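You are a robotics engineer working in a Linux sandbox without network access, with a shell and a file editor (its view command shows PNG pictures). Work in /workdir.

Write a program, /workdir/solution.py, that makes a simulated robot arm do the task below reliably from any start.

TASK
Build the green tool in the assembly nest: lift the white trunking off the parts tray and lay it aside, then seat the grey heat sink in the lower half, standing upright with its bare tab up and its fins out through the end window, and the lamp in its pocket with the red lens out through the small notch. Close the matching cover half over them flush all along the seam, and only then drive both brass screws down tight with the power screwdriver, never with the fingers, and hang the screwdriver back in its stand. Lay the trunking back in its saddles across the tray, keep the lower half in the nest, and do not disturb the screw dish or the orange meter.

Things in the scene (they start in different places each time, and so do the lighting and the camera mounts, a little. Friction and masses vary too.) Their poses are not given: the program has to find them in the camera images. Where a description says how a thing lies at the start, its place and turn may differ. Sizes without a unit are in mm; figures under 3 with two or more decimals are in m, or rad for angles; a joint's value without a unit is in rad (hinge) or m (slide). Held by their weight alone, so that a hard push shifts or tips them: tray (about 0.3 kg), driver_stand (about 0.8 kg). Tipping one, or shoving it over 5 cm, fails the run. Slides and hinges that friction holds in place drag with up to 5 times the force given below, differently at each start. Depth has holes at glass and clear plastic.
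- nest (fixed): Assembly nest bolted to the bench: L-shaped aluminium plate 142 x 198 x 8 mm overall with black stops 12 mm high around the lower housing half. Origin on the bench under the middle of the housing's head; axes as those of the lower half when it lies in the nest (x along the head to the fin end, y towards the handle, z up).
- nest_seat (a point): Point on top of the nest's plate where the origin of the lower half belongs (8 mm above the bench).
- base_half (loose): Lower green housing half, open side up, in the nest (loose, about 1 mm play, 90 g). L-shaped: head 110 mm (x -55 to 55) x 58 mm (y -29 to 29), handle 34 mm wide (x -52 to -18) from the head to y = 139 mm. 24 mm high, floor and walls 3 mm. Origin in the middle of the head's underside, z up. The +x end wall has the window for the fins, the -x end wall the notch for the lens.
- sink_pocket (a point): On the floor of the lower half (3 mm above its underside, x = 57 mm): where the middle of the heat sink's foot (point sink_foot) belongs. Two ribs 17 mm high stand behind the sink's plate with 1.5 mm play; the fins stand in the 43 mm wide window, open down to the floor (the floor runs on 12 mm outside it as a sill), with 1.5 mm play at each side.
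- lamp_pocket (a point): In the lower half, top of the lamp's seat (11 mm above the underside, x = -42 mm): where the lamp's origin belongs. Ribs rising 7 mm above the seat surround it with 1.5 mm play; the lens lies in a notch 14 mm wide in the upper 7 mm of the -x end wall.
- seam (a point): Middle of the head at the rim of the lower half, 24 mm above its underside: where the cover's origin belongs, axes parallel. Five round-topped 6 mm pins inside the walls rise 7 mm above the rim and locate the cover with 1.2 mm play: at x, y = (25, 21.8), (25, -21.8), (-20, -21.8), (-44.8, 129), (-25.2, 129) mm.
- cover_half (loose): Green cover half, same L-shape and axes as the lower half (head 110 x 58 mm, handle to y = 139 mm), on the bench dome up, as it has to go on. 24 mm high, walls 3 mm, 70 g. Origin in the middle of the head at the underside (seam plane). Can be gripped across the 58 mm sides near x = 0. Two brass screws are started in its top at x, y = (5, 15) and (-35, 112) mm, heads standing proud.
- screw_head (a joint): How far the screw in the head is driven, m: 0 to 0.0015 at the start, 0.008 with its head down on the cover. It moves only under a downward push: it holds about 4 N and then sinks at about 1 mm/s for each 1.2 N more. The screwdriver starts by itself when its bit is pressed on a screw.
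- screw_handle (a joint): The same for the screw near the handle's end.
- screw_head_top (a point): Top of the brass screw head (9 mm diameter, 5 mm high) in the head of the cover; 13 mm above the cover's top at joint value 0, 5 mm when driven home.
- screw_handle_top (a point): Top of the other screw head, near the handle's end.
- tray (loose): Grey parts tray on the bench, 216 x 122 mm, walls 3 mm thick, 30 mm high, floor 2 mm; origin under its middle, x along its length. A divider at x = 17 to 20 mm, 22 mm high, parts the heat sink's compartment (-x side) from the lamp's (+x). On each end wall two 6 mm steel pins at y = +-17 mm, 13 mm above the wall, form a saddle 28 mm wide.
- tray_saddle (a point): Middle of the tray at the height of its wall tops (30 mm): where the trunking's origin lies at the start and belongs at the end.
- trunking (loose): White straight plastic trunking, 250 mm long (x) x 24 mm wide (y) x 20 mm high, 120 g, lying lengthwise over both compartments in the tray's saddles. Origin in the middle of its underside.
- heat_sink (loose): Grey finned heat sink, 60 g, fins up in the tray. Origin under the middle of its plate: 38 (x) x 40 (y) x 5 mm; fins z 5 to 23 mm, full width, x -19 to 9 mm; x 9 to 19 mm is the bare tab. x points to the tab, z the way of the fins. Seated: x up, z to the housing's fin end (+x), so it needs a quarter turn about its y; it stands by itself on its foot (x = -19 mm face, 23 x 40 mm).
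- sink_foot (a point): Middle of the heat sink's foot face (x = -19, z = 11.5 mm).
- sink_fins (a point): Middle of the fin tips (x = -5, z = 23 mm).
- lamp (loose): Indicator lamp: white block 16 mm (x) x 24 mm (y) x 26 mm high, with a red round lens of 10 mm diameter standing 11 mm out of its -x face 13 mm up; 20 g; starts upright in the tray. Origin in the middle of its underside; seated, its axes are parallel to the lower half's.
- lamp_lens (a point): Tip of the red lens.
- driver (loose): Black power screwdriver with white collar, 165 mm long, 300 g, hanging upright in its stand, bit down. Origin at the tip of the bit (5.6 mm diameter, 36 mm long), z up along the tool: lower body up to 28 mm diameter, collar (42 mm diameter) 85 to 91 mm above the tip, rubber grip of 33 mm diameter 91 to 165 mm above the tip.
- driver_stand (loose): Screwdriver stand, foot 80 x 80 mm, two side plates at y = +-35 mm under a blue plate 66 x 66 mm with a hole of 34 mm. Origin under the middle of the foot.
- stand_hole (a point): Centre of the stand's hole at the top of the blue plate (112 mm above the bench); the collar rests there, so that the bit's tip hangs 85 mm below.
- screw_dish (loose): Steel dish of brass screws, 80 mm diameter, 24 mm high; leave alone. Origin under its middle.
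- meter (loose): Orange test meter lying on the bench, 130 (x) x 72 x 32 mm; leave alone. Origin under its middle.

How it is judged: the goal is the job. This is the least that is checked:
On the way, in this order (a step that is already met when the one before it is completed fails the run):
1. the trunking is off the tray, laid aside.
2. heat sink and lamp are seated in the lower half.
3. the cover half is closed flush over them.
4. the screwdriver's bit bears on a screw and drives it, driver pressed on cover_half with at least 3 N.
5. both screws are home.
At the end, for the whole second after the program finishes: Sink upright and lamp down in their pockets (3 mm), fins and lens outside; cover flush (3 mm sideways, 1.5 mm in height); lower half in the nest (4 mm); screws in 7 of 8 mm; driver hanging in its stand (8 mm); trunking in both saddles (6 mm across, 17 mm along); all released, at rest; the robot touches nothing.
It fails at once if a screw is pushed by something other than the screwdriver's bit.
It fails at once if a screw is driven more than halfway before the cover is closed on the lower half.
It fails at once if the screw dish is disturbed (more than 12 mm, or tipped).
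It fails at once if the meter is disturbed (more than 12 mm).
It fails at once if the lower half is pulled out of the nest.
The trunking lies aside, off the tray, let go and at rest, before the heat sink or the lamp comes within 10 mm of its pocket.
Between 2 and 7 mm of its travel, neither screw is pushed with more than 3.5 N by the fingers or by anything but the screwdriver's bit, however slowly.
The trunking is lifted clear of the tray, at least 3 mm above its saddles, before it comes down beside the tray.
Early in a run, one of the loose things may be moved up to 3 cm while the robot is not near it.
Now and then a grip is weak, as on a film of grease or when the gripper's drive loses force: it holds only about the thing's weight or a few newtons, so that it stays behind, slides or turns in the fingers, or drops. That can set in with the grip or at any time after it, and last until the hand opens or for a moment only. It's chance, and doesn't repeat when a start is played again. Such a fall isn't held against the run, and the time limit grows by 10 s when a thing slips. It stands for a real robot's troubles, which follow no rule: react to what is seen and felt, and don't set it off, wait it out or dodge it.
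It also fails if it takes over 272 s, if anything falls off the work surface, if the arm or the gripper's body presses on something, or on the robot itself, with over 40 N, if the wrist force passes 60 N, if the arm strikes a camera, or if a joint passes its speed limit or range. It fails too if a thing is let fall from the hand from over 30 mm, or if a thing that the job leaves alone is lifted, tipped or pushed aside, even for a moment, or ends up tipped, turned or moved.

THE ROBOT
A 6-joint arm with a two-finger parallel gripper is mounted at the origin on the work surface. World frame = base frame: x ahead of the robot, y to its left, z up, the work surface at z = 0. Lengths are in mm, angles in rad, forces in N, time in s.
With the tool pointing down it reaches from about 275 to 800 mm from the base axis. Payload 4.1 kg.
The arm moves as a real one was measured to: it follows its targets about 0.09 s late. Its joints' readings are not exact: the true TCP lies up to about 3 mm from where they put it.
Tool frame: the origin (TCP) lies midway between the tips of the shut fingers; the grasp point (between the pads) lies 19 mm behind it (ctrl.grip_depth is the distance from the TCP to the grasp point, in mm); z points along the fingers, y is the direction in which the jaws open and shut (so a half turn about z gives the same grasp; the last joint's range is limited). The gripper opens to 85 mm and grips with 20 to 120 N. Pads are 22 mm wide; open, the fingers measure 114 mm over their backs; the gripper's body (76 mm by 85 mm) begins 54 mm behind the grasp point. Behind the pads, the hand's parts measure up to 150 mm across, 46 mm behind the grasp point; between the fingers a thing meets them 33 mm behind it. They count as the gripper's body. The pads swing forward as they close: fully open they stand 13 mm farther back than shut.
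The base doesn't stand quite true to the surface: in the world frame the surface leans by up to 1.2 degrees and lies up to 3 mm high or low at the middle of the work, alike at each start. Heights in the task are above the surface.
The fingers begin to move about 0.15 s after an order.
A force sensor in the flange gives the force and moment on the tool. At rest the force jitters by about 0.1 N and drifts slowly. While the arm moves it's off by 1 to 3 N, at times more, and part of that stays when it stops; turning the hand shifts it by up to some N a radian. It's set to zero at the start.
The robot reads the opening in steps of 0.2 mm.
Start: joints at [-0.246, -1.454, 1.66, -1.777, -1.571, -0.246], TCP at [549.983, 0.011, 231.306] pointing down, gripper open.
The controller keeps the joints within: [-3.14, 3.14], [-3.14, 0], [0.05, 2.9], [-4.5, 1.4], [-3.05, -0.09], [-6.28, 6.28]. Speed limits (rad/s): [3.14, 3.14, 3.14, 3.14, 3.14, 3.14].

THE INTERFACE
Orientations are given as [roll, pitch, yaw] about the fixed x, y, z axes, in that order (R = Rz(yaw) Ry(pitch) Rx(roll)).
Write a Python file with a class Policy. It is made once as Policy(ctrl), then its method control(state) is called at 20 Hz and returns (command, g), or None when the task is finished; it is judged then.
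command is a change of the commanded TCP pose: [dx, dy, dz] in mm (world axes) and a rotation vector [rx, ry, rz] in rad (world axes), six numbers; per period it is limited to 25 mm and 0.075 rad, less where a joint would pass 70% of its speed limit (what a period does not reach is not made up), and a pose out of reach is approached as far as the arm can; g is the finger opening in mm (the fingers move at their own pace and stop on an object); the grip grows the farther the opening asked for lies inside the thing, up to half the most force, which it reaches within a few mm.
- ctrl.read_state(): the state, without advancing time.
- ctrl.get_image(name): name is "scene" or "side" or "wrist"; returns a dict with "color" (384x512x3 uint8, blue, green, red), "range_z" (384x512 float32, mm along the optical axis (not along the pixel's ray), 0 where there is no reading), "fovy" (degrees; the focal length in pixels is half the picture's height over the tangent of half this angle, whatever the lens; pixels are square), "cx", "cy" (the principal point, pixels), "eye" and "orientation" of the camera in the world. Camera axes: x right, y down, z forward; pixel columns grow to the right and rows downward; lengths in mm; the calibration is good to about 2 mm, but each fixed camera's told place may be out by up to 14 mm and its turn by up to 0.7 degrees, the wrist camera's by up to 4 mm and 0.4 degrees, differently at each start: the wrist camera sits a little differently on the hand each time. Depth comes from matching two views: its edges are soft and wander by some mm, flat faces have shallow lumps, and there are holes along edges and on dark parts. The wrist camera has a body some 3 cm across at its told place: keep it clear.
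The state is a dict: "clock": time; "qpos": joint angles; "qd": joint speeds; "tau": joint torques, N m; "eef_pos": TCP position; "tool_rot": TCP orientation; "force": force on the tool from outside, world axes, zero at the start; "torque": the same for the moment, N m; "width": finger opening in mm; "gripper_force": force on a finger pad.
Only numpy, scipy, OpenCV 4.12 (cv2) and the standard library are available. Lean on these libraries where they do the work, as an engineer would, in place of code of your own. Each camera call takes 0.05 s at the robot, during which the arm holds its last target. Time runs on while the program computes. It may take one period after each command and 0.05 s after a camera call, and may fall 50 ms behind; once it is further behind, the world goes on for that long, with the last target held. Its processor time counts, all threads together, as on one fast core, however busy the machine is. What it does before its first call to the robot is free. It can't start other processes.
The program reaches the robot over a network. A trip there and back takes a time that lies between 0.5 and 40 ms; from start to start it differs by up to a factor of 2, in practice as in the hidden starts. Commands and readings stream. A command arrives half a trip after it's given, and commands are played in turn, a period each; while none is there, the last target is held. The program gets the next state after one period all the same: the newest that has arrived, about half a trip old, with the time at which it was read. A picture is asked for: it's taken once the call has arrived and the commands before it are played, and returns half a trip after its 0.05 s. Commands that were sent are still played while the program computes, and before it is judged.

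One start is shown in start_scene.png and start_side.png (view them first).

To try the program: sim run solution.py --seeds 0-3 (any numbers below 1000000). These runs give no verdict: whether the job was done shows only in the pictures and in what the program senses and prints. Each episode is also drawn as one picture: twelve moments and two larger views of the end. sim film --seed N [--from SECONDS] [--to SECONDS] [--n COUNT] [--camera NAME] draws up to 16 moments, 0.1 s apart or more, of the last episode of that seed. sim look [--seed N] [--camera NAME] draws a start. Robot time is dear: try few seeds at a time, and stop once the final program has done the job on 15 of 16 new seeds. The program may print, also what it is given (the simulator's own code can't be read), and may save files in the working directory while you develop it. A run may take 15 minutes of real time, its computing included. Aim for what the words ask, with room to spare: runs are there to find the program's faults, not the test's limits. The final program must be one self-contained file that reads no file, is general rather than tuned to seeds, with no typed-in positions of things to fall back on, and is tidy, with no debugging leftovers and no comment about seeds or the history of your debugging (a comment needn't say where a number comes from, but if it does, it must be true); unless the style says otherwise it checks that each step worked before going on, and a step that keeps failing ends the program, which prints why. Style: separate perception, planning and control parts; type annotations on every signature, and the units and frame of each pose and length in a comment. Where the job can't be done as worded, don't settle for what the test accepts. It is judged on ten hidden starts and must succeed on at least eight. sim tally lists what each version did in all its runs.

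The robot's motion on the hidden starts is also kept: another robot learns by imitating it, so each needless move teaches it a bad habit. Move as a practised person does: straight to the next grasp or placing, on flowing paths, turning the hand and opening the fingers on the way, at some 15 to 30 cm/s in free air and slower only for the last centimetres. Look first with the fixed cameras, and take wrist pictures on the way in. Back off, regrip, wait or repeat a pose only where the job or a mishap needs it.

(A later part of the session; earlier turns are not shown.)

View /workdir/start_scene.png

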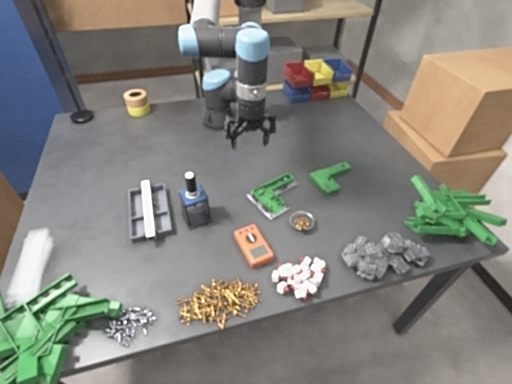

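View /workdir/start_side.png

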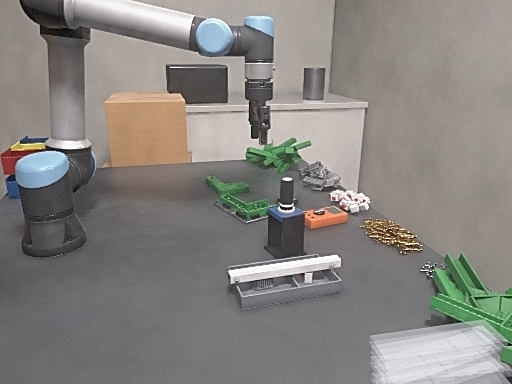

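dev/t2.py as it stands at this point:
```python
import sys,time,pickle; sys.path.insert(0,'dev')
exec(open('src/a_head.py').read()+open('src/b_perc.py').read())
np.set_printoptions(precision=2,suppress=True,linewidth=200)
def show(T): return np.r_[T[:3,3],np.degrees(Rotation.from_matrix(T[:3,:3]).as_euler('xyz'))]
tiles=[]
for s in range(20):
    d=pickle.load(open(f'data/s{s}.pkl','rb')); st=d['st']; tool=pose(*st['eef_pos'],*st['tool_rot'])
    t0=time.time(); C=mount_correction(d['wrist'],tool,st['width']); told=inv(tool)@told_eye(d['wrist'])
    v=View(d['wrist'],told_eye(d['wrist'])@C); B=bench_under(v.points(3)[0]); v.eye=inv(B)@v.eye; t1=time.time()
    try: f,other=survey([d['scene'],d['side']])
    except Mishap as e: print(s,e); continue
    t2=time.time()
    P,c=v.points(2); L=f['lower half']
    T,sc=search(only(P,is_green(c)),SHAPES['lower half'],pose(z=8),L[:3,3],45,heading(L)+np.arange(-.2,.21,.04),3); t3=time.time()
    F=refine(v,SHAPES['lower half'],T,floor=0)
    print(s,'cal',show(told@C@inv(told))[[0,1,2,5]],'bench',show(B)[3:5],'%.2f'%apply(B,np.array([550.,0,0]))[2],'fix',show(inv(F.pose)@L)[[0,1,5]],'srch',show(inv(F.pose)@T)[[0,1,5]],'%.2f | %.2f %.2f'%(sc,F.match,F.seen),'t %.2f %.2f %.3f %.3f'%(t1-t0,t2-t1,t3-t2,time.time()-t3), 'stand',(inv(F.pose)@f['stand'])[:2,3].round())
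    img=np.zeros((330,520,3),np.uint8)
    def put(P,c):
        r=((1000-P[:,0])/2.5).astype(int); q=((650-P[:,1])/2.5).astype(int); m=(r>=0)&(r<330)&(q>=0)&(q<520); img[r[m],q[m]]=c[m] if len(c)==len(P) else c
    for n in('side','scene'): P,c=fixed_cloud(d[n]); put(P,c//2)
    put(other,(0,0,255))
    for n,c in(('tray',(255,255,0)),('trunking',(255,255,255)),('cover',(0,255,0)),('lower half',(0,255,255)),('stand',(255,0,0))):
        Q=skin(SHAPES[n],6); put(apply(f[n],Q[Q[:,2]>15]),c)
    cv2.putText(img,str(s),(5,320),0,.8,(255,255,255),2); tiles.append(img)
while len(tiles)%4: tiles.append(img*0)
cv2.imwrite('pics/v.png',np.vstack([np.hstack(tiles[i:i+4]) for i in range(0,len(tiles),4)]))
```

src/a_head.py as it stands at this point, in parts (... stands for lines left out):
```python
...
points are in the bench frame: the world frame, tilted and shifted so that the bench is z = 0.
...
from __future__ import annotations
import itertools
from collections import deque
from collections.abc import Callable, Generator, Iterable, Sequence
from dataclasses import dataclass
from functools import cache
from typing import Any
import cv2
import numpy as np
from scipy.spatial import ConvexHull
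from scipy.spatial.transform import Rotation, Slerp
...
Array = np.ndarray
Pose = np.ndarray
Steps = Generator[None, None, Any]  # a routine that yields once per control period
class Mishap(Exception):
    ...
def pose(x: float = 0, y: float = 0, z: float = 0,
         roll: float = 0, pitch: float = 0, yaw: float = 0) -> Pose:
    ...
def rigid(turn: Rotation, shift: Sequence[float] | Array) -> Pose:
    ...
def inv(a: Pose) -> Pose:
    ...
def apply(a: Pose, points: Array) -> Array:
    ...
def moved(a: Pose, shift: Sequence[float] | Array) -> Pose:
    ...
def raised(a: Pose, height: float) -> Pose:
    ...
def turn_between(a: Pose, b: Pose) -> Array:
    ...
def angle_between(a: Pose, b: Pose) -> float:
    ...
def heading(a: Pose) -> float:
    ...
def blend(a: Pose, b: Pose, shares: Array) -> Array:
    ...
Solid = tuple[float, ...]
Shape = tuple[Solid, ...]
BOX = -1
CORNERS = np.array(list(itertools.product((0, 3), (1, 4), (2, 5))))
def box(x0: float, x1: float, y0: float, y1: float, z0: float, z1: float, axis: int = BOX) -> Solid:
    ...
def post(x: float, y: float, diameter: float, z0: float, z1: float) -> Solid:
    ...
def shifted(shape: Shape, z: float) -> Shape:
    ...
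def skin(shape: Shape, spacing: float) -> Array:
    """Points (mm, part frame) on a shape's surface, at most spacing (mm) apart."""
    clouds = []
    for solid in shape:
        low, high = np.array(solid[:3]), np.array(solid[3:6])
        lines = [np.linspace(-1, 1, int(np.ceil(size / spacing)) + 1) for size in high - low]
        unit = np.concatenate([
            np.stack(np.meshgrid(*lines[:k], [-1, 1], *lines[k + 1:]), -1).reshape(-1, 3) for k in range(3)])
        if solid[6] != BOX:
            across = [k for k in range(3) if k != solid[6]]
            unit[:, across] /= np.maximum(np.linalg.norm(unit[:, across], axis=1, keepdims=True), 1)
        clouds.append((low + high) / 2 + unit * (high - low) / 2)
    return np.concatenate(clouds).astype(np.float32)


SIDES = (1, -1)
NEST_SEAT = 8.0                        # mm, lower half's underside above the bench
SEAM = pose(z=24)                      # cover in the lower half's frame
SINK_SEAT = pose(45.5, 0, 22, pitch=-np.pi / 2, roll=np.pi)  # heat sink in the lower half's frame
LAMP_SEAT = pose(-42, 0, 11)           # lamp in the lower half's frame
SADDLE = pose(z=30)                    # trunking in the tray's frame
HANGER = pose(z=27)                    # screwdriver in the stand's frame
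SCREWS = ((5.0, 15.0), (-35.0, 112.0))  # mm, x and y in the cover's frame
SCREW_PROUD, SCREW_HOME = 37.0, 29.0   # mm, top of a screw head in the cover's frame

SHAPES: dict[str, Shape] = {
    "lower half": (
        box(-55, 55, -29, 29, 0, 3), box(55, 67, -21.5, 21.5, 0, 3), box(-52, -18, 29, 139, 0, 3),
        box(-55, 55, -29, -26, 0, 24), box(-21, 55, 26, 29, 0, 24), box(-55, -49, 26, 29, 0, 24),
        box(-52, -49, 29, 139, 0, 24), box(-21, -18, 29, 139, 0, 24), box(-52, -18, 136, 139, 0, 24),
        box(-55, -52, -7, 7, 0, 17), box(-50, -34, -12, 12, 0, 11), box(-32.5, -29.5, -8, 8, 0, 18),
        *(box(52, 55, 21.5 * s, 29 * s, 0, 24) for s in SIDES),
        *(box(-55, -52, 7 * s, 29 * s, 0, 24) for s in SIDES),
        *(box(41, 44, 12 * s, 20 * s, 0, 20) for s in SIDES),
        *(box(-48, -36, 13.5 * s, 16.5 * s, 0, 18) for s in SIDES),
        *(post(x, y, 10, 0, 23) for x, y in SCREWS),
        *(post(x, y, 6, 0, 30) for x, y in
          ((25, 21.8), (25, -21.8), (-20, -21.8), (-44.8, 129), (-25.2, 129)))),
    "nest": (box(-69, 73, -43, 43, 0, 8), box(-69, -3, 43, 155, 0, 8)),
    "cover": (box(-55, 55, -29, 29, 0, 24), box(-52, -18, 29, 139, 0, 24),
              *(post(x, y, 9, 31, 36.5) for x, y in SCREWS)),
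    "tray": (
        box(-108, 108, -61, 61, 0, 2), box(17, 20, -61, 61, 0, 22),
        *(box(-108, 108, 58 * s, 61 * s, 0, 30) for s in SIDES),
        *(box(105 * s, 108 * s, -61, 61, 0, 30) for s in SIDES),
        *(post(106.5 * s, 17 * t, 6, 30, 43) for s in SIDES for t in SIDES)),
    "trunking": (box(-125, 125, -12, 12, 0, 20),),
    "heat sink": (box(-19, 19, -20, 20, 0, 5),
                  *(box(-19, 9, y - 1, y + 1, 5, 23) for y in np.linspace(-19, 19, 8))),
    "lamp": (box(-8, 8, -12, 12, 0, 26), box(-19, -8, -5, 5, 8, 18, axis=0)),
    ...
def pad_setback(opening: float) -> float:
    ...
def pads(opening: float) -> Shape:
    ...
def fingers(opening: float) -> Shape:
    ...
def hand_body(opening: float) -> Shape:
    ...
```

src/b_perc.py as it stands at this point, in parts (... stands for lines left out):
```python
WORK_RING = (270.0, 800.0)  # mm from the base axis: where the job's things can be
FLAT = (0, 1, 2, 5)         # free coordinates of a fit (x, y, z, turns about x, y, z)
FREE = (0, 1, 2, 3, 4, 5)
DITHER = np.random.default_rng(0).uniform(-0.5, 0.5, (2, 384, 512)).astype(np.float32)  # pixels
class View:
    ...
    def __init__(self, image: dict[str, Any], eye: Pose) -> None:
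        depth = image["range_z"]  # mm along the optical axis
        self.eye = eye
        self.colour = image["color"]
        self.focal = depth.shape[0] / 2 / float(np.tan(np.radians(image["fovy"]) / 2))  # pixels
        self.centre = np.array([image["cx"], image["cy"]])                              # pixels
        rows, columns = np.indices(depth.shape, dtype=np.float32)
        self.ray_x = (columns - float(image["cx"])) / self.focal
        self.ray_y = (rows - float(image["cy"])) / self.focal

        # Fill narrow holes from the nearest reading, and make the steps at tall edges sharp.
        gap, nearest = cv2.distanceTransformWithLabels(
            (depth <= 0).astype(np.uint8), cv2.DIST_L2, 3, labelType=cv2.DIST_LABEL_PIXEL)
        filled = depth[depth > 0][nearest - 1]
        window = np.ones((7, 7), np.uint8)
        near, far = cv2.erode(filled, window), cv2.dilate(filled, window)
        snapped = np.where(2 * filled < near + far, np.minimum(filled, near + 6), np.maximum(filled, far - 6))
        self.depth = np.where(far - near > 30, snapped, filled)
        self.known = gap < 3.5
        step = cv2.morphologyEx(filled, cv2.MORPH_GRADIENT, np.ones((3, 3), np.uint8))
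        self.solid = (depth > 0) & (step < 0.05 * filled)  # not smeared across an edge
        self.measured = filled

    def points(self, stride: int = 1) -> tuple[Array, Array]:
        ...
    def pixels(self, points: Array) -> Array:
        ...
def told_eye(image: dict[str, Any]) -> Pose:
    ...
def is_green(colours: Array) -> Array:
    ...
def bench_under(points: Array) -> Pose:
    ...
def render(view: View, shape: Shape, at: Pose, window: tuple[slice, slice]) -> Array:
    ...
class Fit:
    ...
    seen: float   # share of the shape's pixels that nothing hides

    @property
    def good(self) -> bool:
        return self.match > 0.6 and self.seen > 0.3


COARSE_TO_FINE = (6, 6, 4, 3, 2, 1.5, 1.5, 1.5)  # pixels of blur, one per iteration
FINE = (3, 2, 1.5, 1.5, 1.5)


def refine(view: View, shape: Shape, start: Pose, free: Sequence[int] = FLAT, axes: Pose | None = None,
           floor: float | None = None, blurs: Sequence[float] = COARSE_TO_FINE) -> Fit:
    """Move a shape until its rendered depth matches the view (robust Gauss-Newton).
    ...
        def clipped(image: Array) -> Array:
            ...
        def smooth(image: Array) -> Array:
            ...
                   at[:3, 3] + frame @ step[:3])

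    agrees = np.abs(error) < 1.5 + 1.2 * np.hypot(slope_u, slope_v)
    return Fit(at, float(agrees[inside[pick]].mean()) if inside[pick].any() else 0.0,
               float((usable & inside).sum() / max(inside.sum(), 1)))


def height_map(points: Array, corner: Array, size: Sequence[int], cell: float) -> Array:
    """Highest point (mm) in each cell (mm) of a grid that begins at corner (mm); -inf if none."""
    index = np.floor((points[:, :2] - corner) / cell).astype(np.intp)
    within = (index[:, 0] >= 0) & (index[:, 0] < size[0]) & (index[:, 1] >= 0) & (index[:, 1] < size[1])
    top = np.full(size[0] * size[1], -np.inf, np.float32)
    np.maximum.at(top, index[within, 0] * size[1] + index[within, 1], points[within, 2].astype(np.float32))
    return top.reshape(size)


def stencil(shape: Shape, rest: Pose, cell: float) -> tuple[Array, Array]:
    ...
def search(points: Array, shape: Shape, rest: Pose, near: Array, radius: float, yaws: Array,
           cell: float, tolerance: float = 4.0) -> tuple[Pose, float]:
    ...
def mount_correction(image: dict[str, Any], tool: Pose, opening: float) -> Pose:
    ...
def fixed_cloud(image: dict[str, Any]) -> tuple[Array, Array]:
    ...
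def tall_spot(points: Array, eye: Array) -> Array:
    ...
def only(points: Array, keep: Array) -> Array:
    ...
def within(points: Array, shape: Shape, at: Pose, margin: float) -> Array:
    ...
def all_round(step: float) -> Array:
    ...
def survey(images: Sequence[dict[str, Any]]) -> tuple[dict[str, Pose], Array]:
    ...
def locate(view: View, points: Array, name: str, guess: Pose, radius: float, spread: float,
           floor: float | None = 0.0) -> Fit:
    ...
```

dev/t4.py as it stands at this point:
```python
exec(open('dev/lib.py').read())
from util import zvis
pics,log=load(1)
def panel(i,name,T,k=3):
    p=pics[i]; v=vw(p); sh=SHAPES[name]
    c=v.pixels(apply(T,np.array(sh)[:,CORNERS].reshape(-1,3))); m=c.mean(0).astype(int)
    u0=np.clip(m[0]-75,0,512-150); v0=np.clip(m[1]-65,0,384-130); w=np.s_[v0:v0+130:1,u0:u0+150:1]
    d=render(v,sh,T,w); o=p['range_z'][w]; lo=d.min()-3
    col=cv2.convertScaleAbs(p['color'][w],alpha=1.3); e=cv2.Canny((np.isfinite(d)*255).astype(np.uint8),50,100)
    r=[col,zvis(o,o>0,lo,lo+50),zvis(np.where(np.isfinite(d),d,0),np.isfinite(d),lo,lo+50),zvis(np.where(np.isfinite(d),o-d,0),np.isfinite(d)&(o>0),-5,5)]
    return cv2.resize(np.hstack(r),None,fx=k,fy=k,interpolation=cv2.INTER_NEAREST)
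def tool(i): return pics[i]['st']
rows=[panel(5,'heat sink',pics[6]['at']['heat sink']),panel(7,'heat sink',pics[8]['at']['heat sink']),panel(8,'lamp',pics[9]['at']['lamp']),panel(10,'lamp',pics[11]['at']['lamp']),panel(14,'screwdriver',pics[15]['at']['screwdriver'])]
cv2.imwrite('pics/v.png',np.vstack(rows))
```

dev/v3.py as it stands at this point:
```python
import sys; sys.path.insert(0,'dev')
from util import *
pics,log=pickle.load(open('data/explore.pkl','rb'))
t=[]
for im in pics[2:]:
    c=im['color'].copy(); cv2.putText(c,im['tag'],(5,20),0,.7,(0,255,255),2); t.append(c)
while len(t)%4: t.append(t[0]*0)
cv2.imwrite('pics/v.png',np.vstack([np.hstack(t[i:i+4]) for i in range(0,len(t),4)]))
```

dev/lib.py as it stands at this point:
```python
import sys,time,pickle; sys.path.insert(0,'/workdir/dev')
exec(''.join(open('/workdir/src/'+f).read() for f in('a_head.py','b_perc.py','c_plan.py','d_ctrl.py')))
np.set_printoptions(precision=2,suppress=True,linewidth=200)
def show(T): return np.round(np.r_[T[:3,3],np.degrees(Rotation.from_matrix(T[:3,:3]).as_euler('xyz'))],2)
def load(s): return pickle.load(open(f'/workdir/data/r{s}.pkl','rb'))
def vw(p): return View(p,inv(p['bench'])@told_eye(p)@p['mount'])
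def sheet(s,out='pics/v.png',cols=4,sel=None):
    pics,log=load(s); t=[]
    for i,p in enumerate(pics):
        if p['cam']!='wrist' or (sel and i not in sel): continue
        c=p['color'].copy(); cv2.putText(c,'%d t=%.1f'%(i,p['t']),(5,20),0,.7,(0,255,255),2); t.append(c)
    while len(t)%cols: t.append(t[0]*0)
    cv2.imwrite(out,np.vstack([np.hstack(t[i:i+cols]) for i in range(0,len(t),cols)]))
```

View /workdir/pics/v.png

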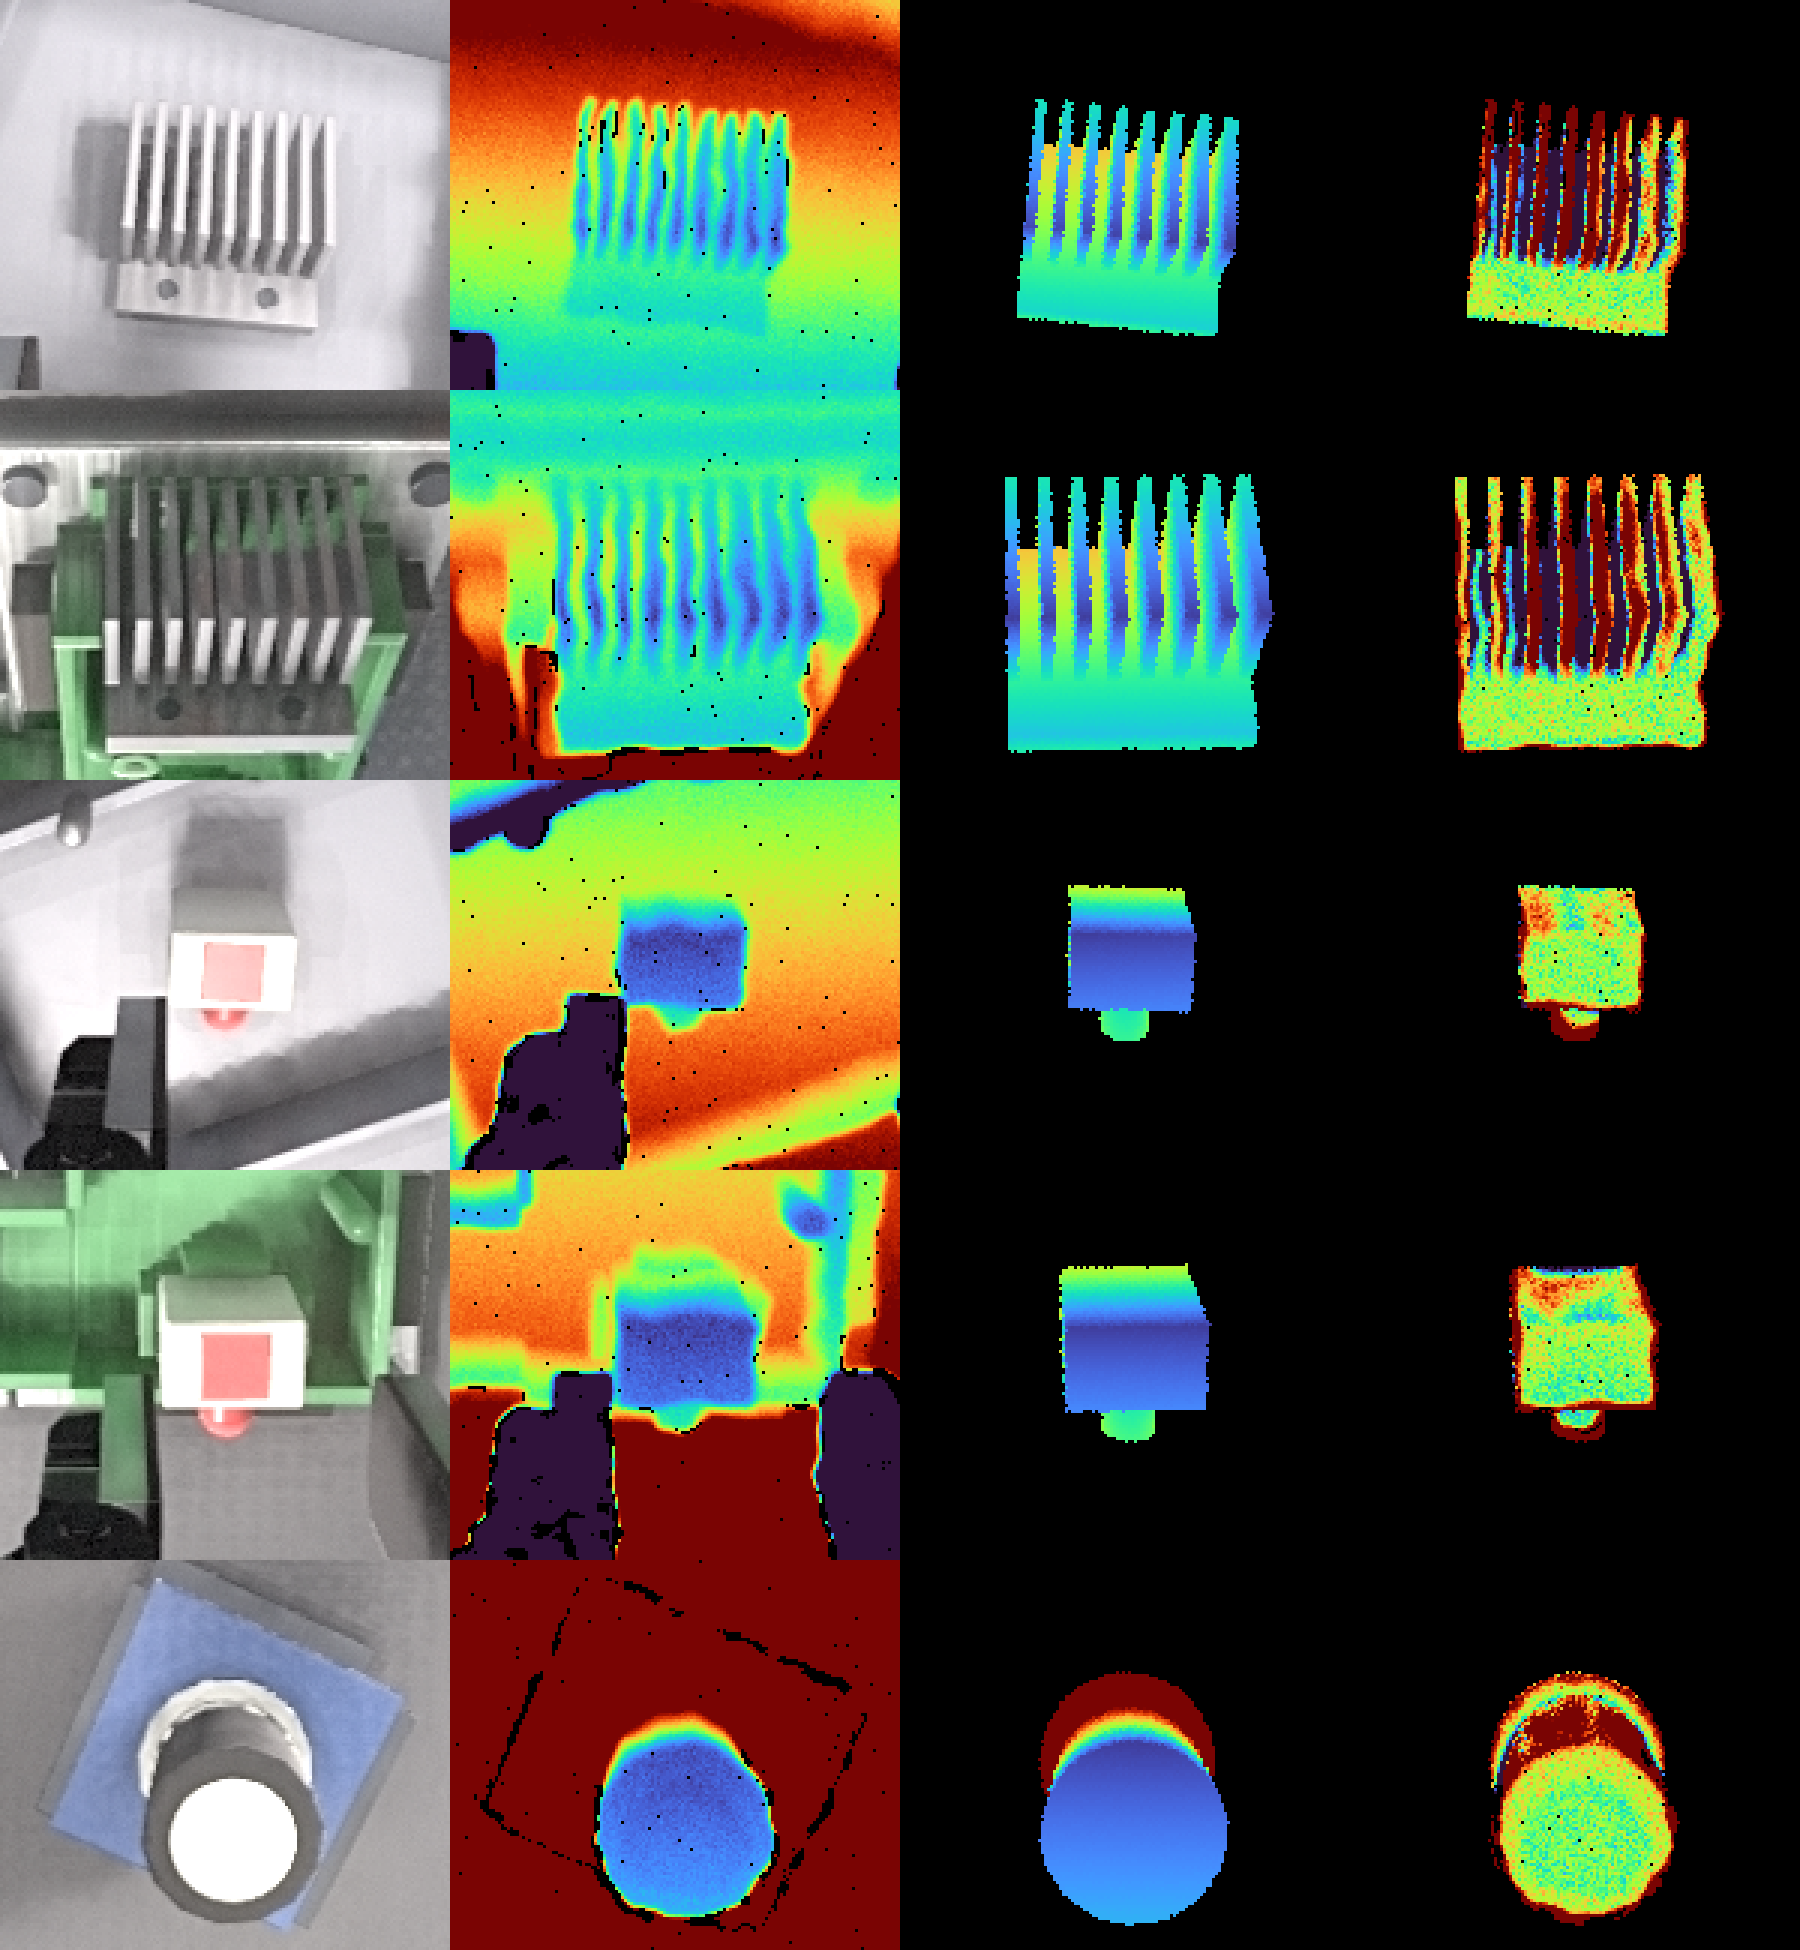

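```bash
cd /workdir; python3 - <<'E'
p='src/a_head.py'; s=open(p).read()
s=s.replace("np.linspace(-19, 19, 8)","np.linspace(-19, 19, 9)")
s=s.replace("box(-19, -8, -5, 5, 8, 18, axis=0)),","box(-16, -8, -4.8, 4.8, 8.2, 17.8, axis=0),\n             box(-18.6, -16, -3.2, 3.2, 9.8, 16.2, axis=0)),")
s=s.replace('''SIDES = (1, -1)
''','''@cache
def creases(shape: Shape) -> tuple[Array, Array]:
    """Points (mm, part frame) along the outer edges of a shape's boxes, and the edges' directions."""
    solids = np.array(shape)
    spacing = np.ptp(solids[:, :6].reshape(-1, 3), axis=0).max() / 50 + 1
    points, axes = [np.zeros((0, 3))], [np.zeros(0, int)]
    for solid, k, i, j in itertools.product(solids[solids[:, 6] == BOX], range(3), (0, 3), (0, 3)):
        line = np.zeros((int((solid[k + 3] - solid[k]) / spacing), 3))
        line[:, k] = np.linspace(solid[k], solid[k + 3], len(line) + 2)[1:-1]
        line[:, (k + 1) % 3], line[:, (k + 2) % 3] = solid[(k + 1) % 3 + i], solid[(k + 2) % 3 + j]
        points.append(line)
        axes.append(np.full(len(line), k))
    points, axes = np.concatenate(points), np.concatenate(axes)
    probes = (points[:, None] + 0.2 * np.array(list(itertools.product((-1, 1), repeat=3))))[:, :, None]
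    filled = np.all((probes > solids[:, :3]) & (probes < solids[:, 3:6]), 3).any(2).sum(1)
    return points[filled == 2], np.eye(3)[axes[filled == 2]]


SIDES = (1, -1)
''')
open(p,'w').write(s)
p='src/b_perc.py'; s=open(p).read()
a=s.index('COARSE_TO_FINE ='); b=s.index('def height_map')
s=s[:a]+'''COARSE_TO_FINE = (6, 6, 4, 3, 2, 2, 2, 2)  # pixels of blur, one per iteration
FINE = (3, 2, 2, 2, 2)


def edge_clues(view: View, shape: Shape, at: Pose) -> tuple[Array, Array, Array, Array]:
    """Match a shape's visible edges to colour edges within two pixels.

    Returns points (mm), the direction in which each should move, how far (mm), and its weight.
    """
    points, directions = creases(shape)
    points, directions = apply(at, points), directions @ at[:3, :3].T
    pixels = view.pixels(points)
    column, row = np.clip(np.round(pixels).astype(int), 0, np.array(view.depth.shape[::-1]) - 1).T
    distance = apply(inv(view.eye), points)[:, 2]
    normals = np.cross(points - view.eye[:3, 3], directions)
    normals /= np.linalg.norm(normals, axis=1, keepdims=True)
    along = view.pixels(points + directions) - pixels
    across = along[:, ::-1] * [1, -1] / np.maximum(np.linalg.norm(along, axis=1, keepdims=True), 1e-6)
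    gain = ((view.pixels(points + normals) - pixels) * across).sum(1)  # pixels per mm
    shown = (np.abs(view.nearest[row, column] - distance) < 6) & (np.abs(pixels - np.c_[column, row]).max(1) < 1)
    if not shown.any():
        return points[shown], normals[shown], gain[shown], gain[shown]

    offsets = np.arange(-3.5, 3.6, 0.5)  # pixels
    probes = (pixels[shown, None] + offsets[:, None] * across[shown, None]).astype(np.float32)
    profile = cv2.remap(view.colour, probes, None, cv2.INTER_LINEAR).astype(np.float32)
    contrast = np.linalg.norm(profile[:, 4:] - profile[:, :-4], axis=2)
    peak = 1 + np.argmax(contrast[:, 1:-1], 1)
    before, top, after = (contrast[np.arange(len(peak)), peak + k] for k in (-1, 0, 1))
    offset = offsets[peak + 2] + 0.25 * (after - before) / np.maximum(2 * top - before - after, 1)
    weight = (top > np.maximum(before, after)) * top ** 2 / (top ** 2 + 30 ** 2) / (1 + offset ** 2)
    return points[shown], normals[shown], offset / gain[shown], weight * gain[shown] ** 2


EDGE = 60.0
def refine(view: View, shape: Shape, start: Pose, free: Sequence[int] = FLAT, axes: Pose | None = None,
           floor: float | None = None, blurs: Sequence[float] = COARSE_TO_FINE) -> Fit:
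    """Move a shape until it matches the view's depth, and at last its colour edges (robust Gauss-Newton).

    free names the coordinates that may change, along the bench's axes or those of the pose axes.
    floor is the height (mm, above the start pose's origin) of a level surface under the shape.
    """
    relief = 24.0  # mm; deeper steps at the outline all count as this deep
    corners = view.pixels(apply(start, np.array(shape)[:, CORNERS].reshape(-1, 3)))
    u0, v0 = np.clip(corners.min(0) - 16, 0, view.depth.shape[::-1]).astype(int)
    u1, v1 = np.clip(corners.max(0) + 16, 0, view.depth.shape[::-1]).astype(int)
    if min(u1 - u0, v1 - v0) < 24:
        return Fit(start, 0.0, 0.0)
    stride = 1 if (u1 - u0) * (v1 - v0) < 30000 else 2
    window = np.s_[v0:v1:stride, u0:u1:stride]
    depth, ray_x, ray_y = view.depth[window], view.ray_x[window], view.ray_y[window]
    frame = np.eye(3) if axes is None else axes[:3, :3]
    sinking = -(view.eye[2, 0] * ray_x + view.eye[2, 1] * ray_y + view.eye[2, 2]).astype(np.float32)
    sample = np.zeros(depth.shape, bool)
    sample[1:-1:2, 1:-1:2] = True
    at, free = start.copy(), list(free)

    for left, blur in zip(range(len(blurs), 0, -1), blurs):
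        sigma = blur / stride
        drawn = render(view, shape, at, window)
        inside = np.isfinite(drawn)
        drawn[~inside] = 1e4
        front = cv2.erode(drawn, np.ones((2 * int(2.5 * sigma + 1) + 1,) * 2, np.uint8))
        if floor is not None:
            drawn = np.minimum(drawn, float(view.eye[2, 3] - at[2, 3] - floor) / np.maximum(sinking, 1e-3))
        limit = front + relief
        hidden = cv2.dilate(((depth < front - 8) & (front < 1e4)).astype(np.uint8), np.ones((3, 3), np.uint8))
        usable = view.known[window] & (front < 1e4) & (hidden == 0)
        pick = usable & sample
        if (pick & inside).sum() < 20:
            return Fit(at, 0.0, 0.0)

        def smooth(a: Array, b: Array) -> Array:
            """The blurred difference of two depth images (mm) at the picked pixels."""
            difference = np.where(usable, np.minimum(a, limit) - np.minimum(b, limit), 0)
            return cv2.GaussianBlur(difference, (0, 0), sigma)[pick]

        error = smooth(depth, drawn)
        slope_v, slope_u = (smooth(np.roll(drawn, -1, k), np.roll(drawn, 1, k)) / (2 * stride) for k in (0, 1))
        z, x, y = np.where(drawn < limit, drawn, front)[pick], ray_x[pick], ray_y[pick]
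        points = apply(view.eye, np.stack([x * z, y * z, z], 1))
        normals = np.stack([-slope_u, -slope_v, slope_u * x + slope_v * y], 1) * (view.focal / z)[:, None]
        normals[:, 2] += smooth(drawn + 1, drawn)
        variance = 0.1 + (slope_u ** 2 + slope_v ** 2) * (0.5 * blur) ** 2 + 0.5 * (blur - 2) ** 2  # mm^2
        clues = [(points, normals @ view.eye[:3, :3].T, error, stride ** 2 / (variance + error ** 2 / 4))]
        if left <= 3 and EDGE:
            *edges, weights = edge_clues(view, shape, at)
            clues.append((*edges, EDGE * weights))

        points, normals, misses, weights = (np.concatenate(column) for column in zip(*clues))
        jacobian = np.c_[normals @ frame, np.cross(points - at[:3, 3], normals) @ frame][:, free]
        damping = np.diag(np.array([1, 1, 1, 1e3, 1e3, 1e3])[free])
        step = np.zeros(6)
        step[free] = np.linalg.solve(jacobian.T * weights @ jacobian + damping, jacobian.T * weights @ misses)
        at = rigid(Rotation.from_rotvec(frame @ step[3:]) * Rotation.from_matrix(at[:3, :3]),
                   at[:3, 3] + frame @ step[:3])

    agrees = np.abs(error) < 1.5 + 1.2 * np.hypot(slope_u, slope_v)
    return Fit(at, float(agrees[inside[pick]].mean()), float((usable & inside).sum() / inside.sum()))


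'''+s[b:]
s=s.replace("        self.known = gap < 3.5\n","        self.known = gap < 3.5\n        self.nearest = cv2.erode(self.depth, np.ones((5, 5), np.uint8))\n")
open(p,'w').write(s)
E
cat > dev/t5.py <<'E'
exec(open('dev/lib.py').read())
pics,log=load(1)
L0=pics[11]['at']['lower half']
def rel(L,T,seat): return np.r_[(inv(L)@T-seat)[:3,3],np.degrees(turn_between(seat,inv(L)@T))]
ex,_=pickle.load(open('data/explore.pkl','rb')); t={im['tag']:im for im in ex}
for EDGE in (0,20,60,200):
    print('EDGE',EDGE)
    for i in (0,6,7,9,10):
        v=vw(pics[i]) if i else View(pics[0],inv(pics[3]['bench'])@told_eye(pics[0])@pics[3]['mount']); t0=time.time(); f=refine(v,SHAPES['lower half'],L0,floor=0); o=[i,show(inv(L0)@f.pose)[[0,1,2,5]],'%.2f %.3f'%(f.match,time.time()-t0)]
        if i in(7,9,10):
            g=refine(v,SHAPES['heat sink'],f.pose@SINK_SEAT,FREE); o+=['sink',rel(f.pose,g.pose,SINK_SEAT),'%.2f'%g.match]
        if i==10:
            g=refine(v,SHAPES['lamp'],f.pose@LAMP_SEAT,FREE); o+=['lamp',rel(f.pose,g.pose,LAMP_SEAT),'%.2f'%g.match]
        print(*o)
    st=pics[0]['st']; tie=inv(told_eye(pics[0])@pics[3]['mount'])@pose(*st['eef_pos'],*st['tool_rot'])
    for i in (6,9,12,15,20):
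        v=vw(pics[i]); n,g=pics[i]['load']; tool=v.eye@tie; f=refine(v,SHAPES[n],tool@g,FREE if i!=15 else (0,1,2,3,4),axes=tool); print(n,rel(tool,f.pose,g),'%.2f'%f.match)
    T0=pose(478.2,-41.9,10,yaw=np.radians(-5.5)); r=[]
    for n in 'start nest150 nest90 nest50 nestyaw-90 w58 moving tilt nestyaw90 nestyaw180'.split():
        r.append(show(refine(View(t[n],told_eye(t[n])),SHAPES['lower half'],T0,FREE,floor=0).pose))
    print(np.array(r).T)
    r=[]
    for n in 'start nest150 nest90 nestyaw90 nestyaw180 tray90b cover80'.split():
        st=t[n]['st']; tool=pose(*st['eef_pos'],*st['tool_rot']); told=inv(tool)@told_eye(t[n]); r.append(show(told@mount_correction(t[n],tool,st['width'])@inv(told))[[0,1,2,5]])
    print(np.array(r).T)
E
OMP_NUM_THREADS=1 python3 dev/t5.py
```

```text
EDGE 0
0 [-0.15  0.36  0.27  0.03] 0.94 0.015
6 [-1.23  0.41 -0.02 -0.25] 0.96 0.015
7 [-1.27  0.28  0.25 -0.21] 0.89 0.014 sink [ 1.52  0.48 -0.57  0.33 -1.56 -0.15] 0.94
9 [ 0.1  -0.04 -0.02  0.03] 0.95 0.018 sink [ 0.77  0.33 -0.21 -0.16  0.55  0.59] 0.97
10 [-0.03 -0.02  0.08  0.03] 0.94 0.018 sink [ 1.15  0.4  -0.23 -0.46 -0.5  -0.  ] 0.95 lamp [ 1.05  0.06  0.06 -0.1  -3.74  1.5 ] 0.96
heat sink [ 0.53  0.11  0.71  0.1  -0.07 -0.61] 0.95
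lamp [ 0.12  1.43 -0.09  0.21 -0.32  0.29] 0.87
cover [-0.19  0.17  0.4  -0.08 -0.01  0.06] 0.98
screwdriver [-1.55 -1.68 -0.25  0.73 -0.28 -0.  ] 0.93
trunking [ 0.23 -0.5   0.08  0.15 -0.17  0.09] 0.98
[[478.34 477.98 477.94 477.99 478.13 478.11 477.83 478.02 481.71 482.93]
 [-42.2  -41.77 -41.98 -41.9  -41.8  -41.82 -41.69 -41.69 -43.31 -39.86]
 [ 10.41  10.15   9.85   9.61  10.07  10.1   10.48  11.32   9.93   9.85]
 [  1.08   0.66   0.52   0.51   0.68   0.76   0.63   0.76   0.73   0.77]
 [  0.53   0.41   0.45   0.4    0.42   0.44   0.45   0.46   0.28   0.57]
 [ -5.68  -5.65  -5.48  -5.42  -5.59  -5.59  -5.6   -5.55  -5.4   -5.47]]
[[ 2.82  2.86  2.91  2.86  2.92  2.94  2.9 ]
 [-0.5  -0.55 -0.53 -0.49 -0.52 -0.49 -0.52]
 [-1.17 -0.34 -0.91 -0.54 -0.64 -0.66 -0.21]
 [-0.16 -0.13 -0.08  0.02 -0.08 -0.06 -0.09]]
EDGE 20
0 [0.07 0.81 0.27 0.09] 0.93 0.026
6 [-1.2   0.54  0.01 -0.22] 0.96 0.017
7 [-1.23  0.55  0.23 -0.18] 0.89 0.017 sink [ 1.33  0.4  -0.29 -0.02 -0.92 -0.  ] 0.92
9 [ 0.07  0.12 -0.01  0.07] 0.94 0.020 sink [ 0.96  0.41 -0.28 -0.46  0.19  0.15] 0.97
10 [-0.05  0.06  0.08  0.06] 0.94 0.020 sink [ 1.23  0.47 -0.25 -0.56 -0.56  0.12] 0.93 lamp [ 0.78  0.61  0.07 -0.25 -2.28  1.71] 0.91
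heat sink [ 0.65 -0.1   0.73 -0.13  0.13 -0.47] 0.94
lamp [ 0.02  1.52 -0.08  0.41 -0.78 -0.08] 0.88
cover [-0.22  0.17  0.4  -0.08  0.    0.04] 0.98
screwdriver [-1.55 -1.68 -0.25  0.73 -0.28 -0.  ] 0.93
trunking [ 0.23 -0.56  0.08  0.2  -0.17  0.13] 0.98
[[478.48 478.   477.96 477.96 478.12 478.12 477.88 478.07 481.7  483.08]
 [-42.   -41.78 -41.89 -41.83 -41.74 -41.74 -41.68 -41.64 -43.25 -39.97]
 [ 10.39  10.14   9.83   9.6   10.06  10.09  10.46  11.24   9.91   9.85]
 [  1.01   0.65   0.52   0.5    0.66   0.71   0.64   0.8    0.75   0.75]
 [  0.52   0.41   0.43   0.39   0.41   0.44   0.43   0.28   0.27   0.56]
 [ -5.55  -5.5   -5.43  -5.4   -5.5   -5.51  -5.51  -5.57  -5.36  -5.45]]
[[ 2.77  2.82  2.86  2.86  2.93  2.9   2.89]
 [-0.47 -0.53 -0.51 -0.49 -0.51 -0.48 -0.51]
 [-1.07 -0.24 -0.79 -0.54 -0.64 -0.61 -0.21]
 [-0.17 -0.14 -0.07  0.04 -0.1  -0.05 -0.06]]
EDGE 60
0 [0.11 0.89 0.27 0.11] 0.93 0.016
6 [-1.18  0.58  0.05 -0.19] 0.96 0.018
7 [-1.23  0.59  0.24 -0.18] 0.89 0.017 sink [ 1.17  0.36 -0.11 -0.09 -0.18 -0.05] 0.91
9 [ 0.04  0.2  -0.01  0.08] 0.94 0.021 sink [ 1.04  0.34 -0.32 -0.62  0.07  0.07] 0.97
10 [-0.07  0.1   0.09  0.07] 0.93 0.020 sink [ 1.31  0.46 -0.26 -0.31 -0.75  0.13] 0.94 lamp [ 0.82  0.66  0.06 -0.2  -2.25  1.44] 0.90
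heat sink [ 0.71 -0.17  0.72 -0.07  0.32 -0.43] 0.93
lamp [-0.02  1.5  -0.07  0.58 -0.87 -0.43] 0.88
cover [-0.31  0.16  0.41 -0.07  0.02 -0.  ] 0.97
screwdriver [-1.55 -1.68 -0.25  0.73 -0.28 -0.  ] 0.93
trunking [ 0.23 -0.64  0.08  0.3  -0.18  0.17] 0.97
[[478.53 477.99 477.96 477.93 478.13 478.11 477.87 478.08 481.68 483.15]
 [-41.97 -41.79 -41.84 -41.78 -41.73 -41.72 -41.7  -41.59 -43.23 -40.01]
 [ 10.36  10.11   9.81   9.57  10.03  10.06  10.42  11.15   9.88   9.84]
 [  0.9    0.61   0.5    0.48   0.61   0.65   0.61   0.89   0.77   0.72]
 [  0.47   0.39   0.41   0.37   0.4    0.42   0.41   0.12   0.25   0.54]
 [ -5.48  -5.44  -5.39  -5.38  -5.44  -5.47  -5.47  -5.57  -5.35  -5.44]]
[[ 2.68  2.73  2.76  2.87  2.9   2.85  2.88]
 [-0.42 -0.48 -0.46 -0.5  -0.47 -0.48 -0.5 ]
 [-0.9  -0.04 -0.56 -0.59 -0.59 -0.46 -0.19]
 [-0.17 -0.15 -0.06  0.06 -0.13 -0.06 -0.01]]
EDGE 200
0 [0.12 0.92 0.29 0.1 ] 0.93 0.017
6 [-1.1   0.6   0.11 -0.16] 0.96 0.018
7 [-1.23  0.61  0.24 -0.18] 0.89 0.017 sink [ 1.15  0.38  0.03 -0.11  0.29 -0.13] 0.91
9 [ 0.03  0.25 -0.01  0.08] 0.94 0.020 sink [ 1.09  0.27 -0.4  -0.78 -0.01  0.03] 0.96
10 [-0.08  0.14  0.08  0.08] 0.94 0.021 sink [ 1.39  0.47 -0.28 -0.08 -0.92  0.13] 0.93 lamp [ 1.01  0.69  0.05 -0.08 -2.64  1.26] 0.89
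heat sink [ 0.72 -0.22  0.69  0.01  0.34 -0.37] 0.93
lamp [-0.09  1.41 -0.01  0.84 -0.97 -0.6 ] 0.88
cover [-0.43  0.15  0.42 -0.05  0.07 -0.06] 0.97
screwdriver [-1.55 -1.68 -0.25  0.73 -0.28 -0.  ] 0.93
trunking [ 0.25 -0.82  0.07  0.72 -0.2   0.21] 0.97
[[478.52 477.95 477.93 477.89 478.1  478.1  477.81 478.08 481.68 483.19]
 [-42.04 -41.82 -41.84 -41.77 -41.76 -41.76 -41.74 -41.57 -43.25 -40.04]
 [ 10.31  10.03   9.72   9.48   9.96   9.98  10.33  11.07   9.79   9.83]
 [  0.67   0.52   0.46   0.43   0.5    0.5    0.56   0.96   0.82   0.63]
 [  0.36   0.36   0.35   0.31   0.34   0.37   0.38  -0.01   0.21   0.49]
 [ -5.38  -5.4   -5.36  -5.35  -5.39  -5.39  -5.42  -5.58  -5.36  -5.44]]
[[ 2.54  2.53  2.51  2.89  2.86  2.74  2.86]
 [-0.36 -0.37 -0.34 -0.5  -0.44 -0.48 -0.46]
 [-0.63  0.36 -0.09 -0.64 -0.46 -0.24 -0.13]
 [-0.18 -0.17 -0.07  0.09 -0.17 -0.08  0.08]]
```

```bash
cd /workdir; cat > dev/t6.py <<'E'
exec(open('dev/lib.py').read())
pics,log=load(1)
st=pics[0]['st']; tie=inv(told_eye(pics[0])@pics[3]['mount'])@pose(*st['eef_pos'],*st['tool_rot'])
img=np.zeros((900,1300,3),np.uint8)
def prof(P,col,off):
    r=np.hypot(P[:,0],P[:,1]); m=(r<30)&(P[:,2]>-5)&(P[:,2]<175); img[(880-P[m,2]*5).astype(int),(off+r[m]*10).astype(int)]=col
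for k,i in enumerate((15,16)):
    v=vw(pics[i]); n,g=pics[i]['load']; P=apply(inv(v.eye@tie@g),v.points()[0]); prof(P,(255,255,255),k*300)
v=vw(pics[18]); prof(apply(inv(pics[19]['at']['screwdriver']),v.points()[0]),(255,255,255),600)
for z in range(0,171,10): img[880-z*5,:900]=np.maximum(img[880-z*5,:900],(0,90,0)); cv2.putText(img,str(z),(0,880-z*5),0,.4,(0,255,255))
for x in range(0,900,50): img[:,x]=np.maximum(img[:,x],(0,90,0))
d=pickle.load(open('data/s1.pkl','rb')); img[:800,900:]=cv2.resize(d['side']['color'][160:280,275:335],(400,800),interpolation=cv2.INTER_CUBIC)
cv2.imwrite('pics/v.png',img)
# screws
for i in (13,15,16):
    v=vw(pics[i]); C=refine(v,SHAPES['cover'][:2],pics[16]['at']['cover'],FREE).pose; P=apply(inv(C),v.points()[0])
    for x,y in SCREWS:
        r=np.hypot(P[:,0]-x,P[:,1]-y); m=(r<2.5)&(P[:,2]<45); print(i,m.sum(),np.percentile(P[m,2],[25,50,75]) if m.any() else None)
# scene refine
truth={'lower half':pics[11]['at']['lower half'],'stand':pics[15]['at']['stand'],'trunking':pics[4]['at']['tray']@SADDLE,'cover':pics[12]['at']['cover']}
for k in (1,2):
    v=View(pics[k],told_eye(pics[k])); v.eye=inv(bench_under(v.points(3)[0]))@v.eye
    for n,T in truth.items():
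        sh=SHAPES[n]+(shifted(SHAPES['screwdriver'],27) if n=='stand' else ())
        o=[]
        for d in ((8,0),(-8,8),(0,-10)):
            f=refine(v,sh,moved(T,[*d,0]),blurs=(4,4,3,3,2,2,2,2,2,2),floor=0 if n!='trunking' else None); o+=[(f.pose-T)[:3,3],'%.1f %.2f %.2f|'%(np.degrees(heading(inv(T)@f.pose)),f.match,f.seen)]
        print(pics[k]['cam'],n,*o)
E
OMP_NUM_THREADS=1 python3 dev/t6.py
```

View /workdir/pics/v.png

```text
13 113 [28.54 36.1  36.47]
13 0 None
15 23 [35.36 36.17 36.41]
15 29 [35.76 36.13 36.83]
16 29 [28.66 28.85 29.71]
16 28 [35.81 36.54 36.84]
scene lower half [11.3  -4.32 -2.42] 2.6 0.98 1.00| [ 6.04 -5.71 -1.42] 0.5 0.97 1.00| [ 9.96 -4.92 -1.98] 2.2 0.98 1.00|
scene stand [ 3.7  -3.7  -1.14] -1.1 0.94 1.00| [ 3.59 -3.68 -1.07] -1.1 0.94 1.00| [ 3.46 -3.82 -1.03] -0.8 0.93 1.00|
scene trunking [ 4.41 -4.81  4.8 ] -2.8 0.97 1.00| [ 4.71 -2.34  4.12] -4.1 0.92 1.00| [  5.44 -10.26   4.99] 0.2 0.98 1.00|
scene cover [-19.12   5.91  -0.99] -0.2 0.72 0.60| [-19.04   5.97  -0.91] -0.3 0.74 0.60| [-19.34   5.75  -1.07] -0.1 0.71 0.60|
side lower half [ -0.13 -14.89   0.53] -2.1 0.84 0.99| [ -1.14 -15.15   0.54] -1.3 0.90 1.00| [ -0.46 -15.15   0.46] -1.7 0.86 1.00|
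side stand [ 1.5  -8.46 -1.56] -0.5 0.88 1.00| [ 1.22 -8.45 -1.46] -1.2 0.88 1.00| [ 1.45 -8.46 -1.54] -0.5 0.87 1.00|
side trunking [  1.3  -13.22   0.13] -0.6 0.95 1.00| [  1.28 -13.23   0.06] -0.7 0.95 1.00| [  1.08 -13.24   0.08] -0.7 0.94 1.00|
side cover [-22.34   2.18  -0.43] -0.6 0.88 1.00| [-22.38   2.17  -0.43] -0.6 0.87 1.00| [-22.28   2.18  -0.39] -0.6 0.86 1.00|
```

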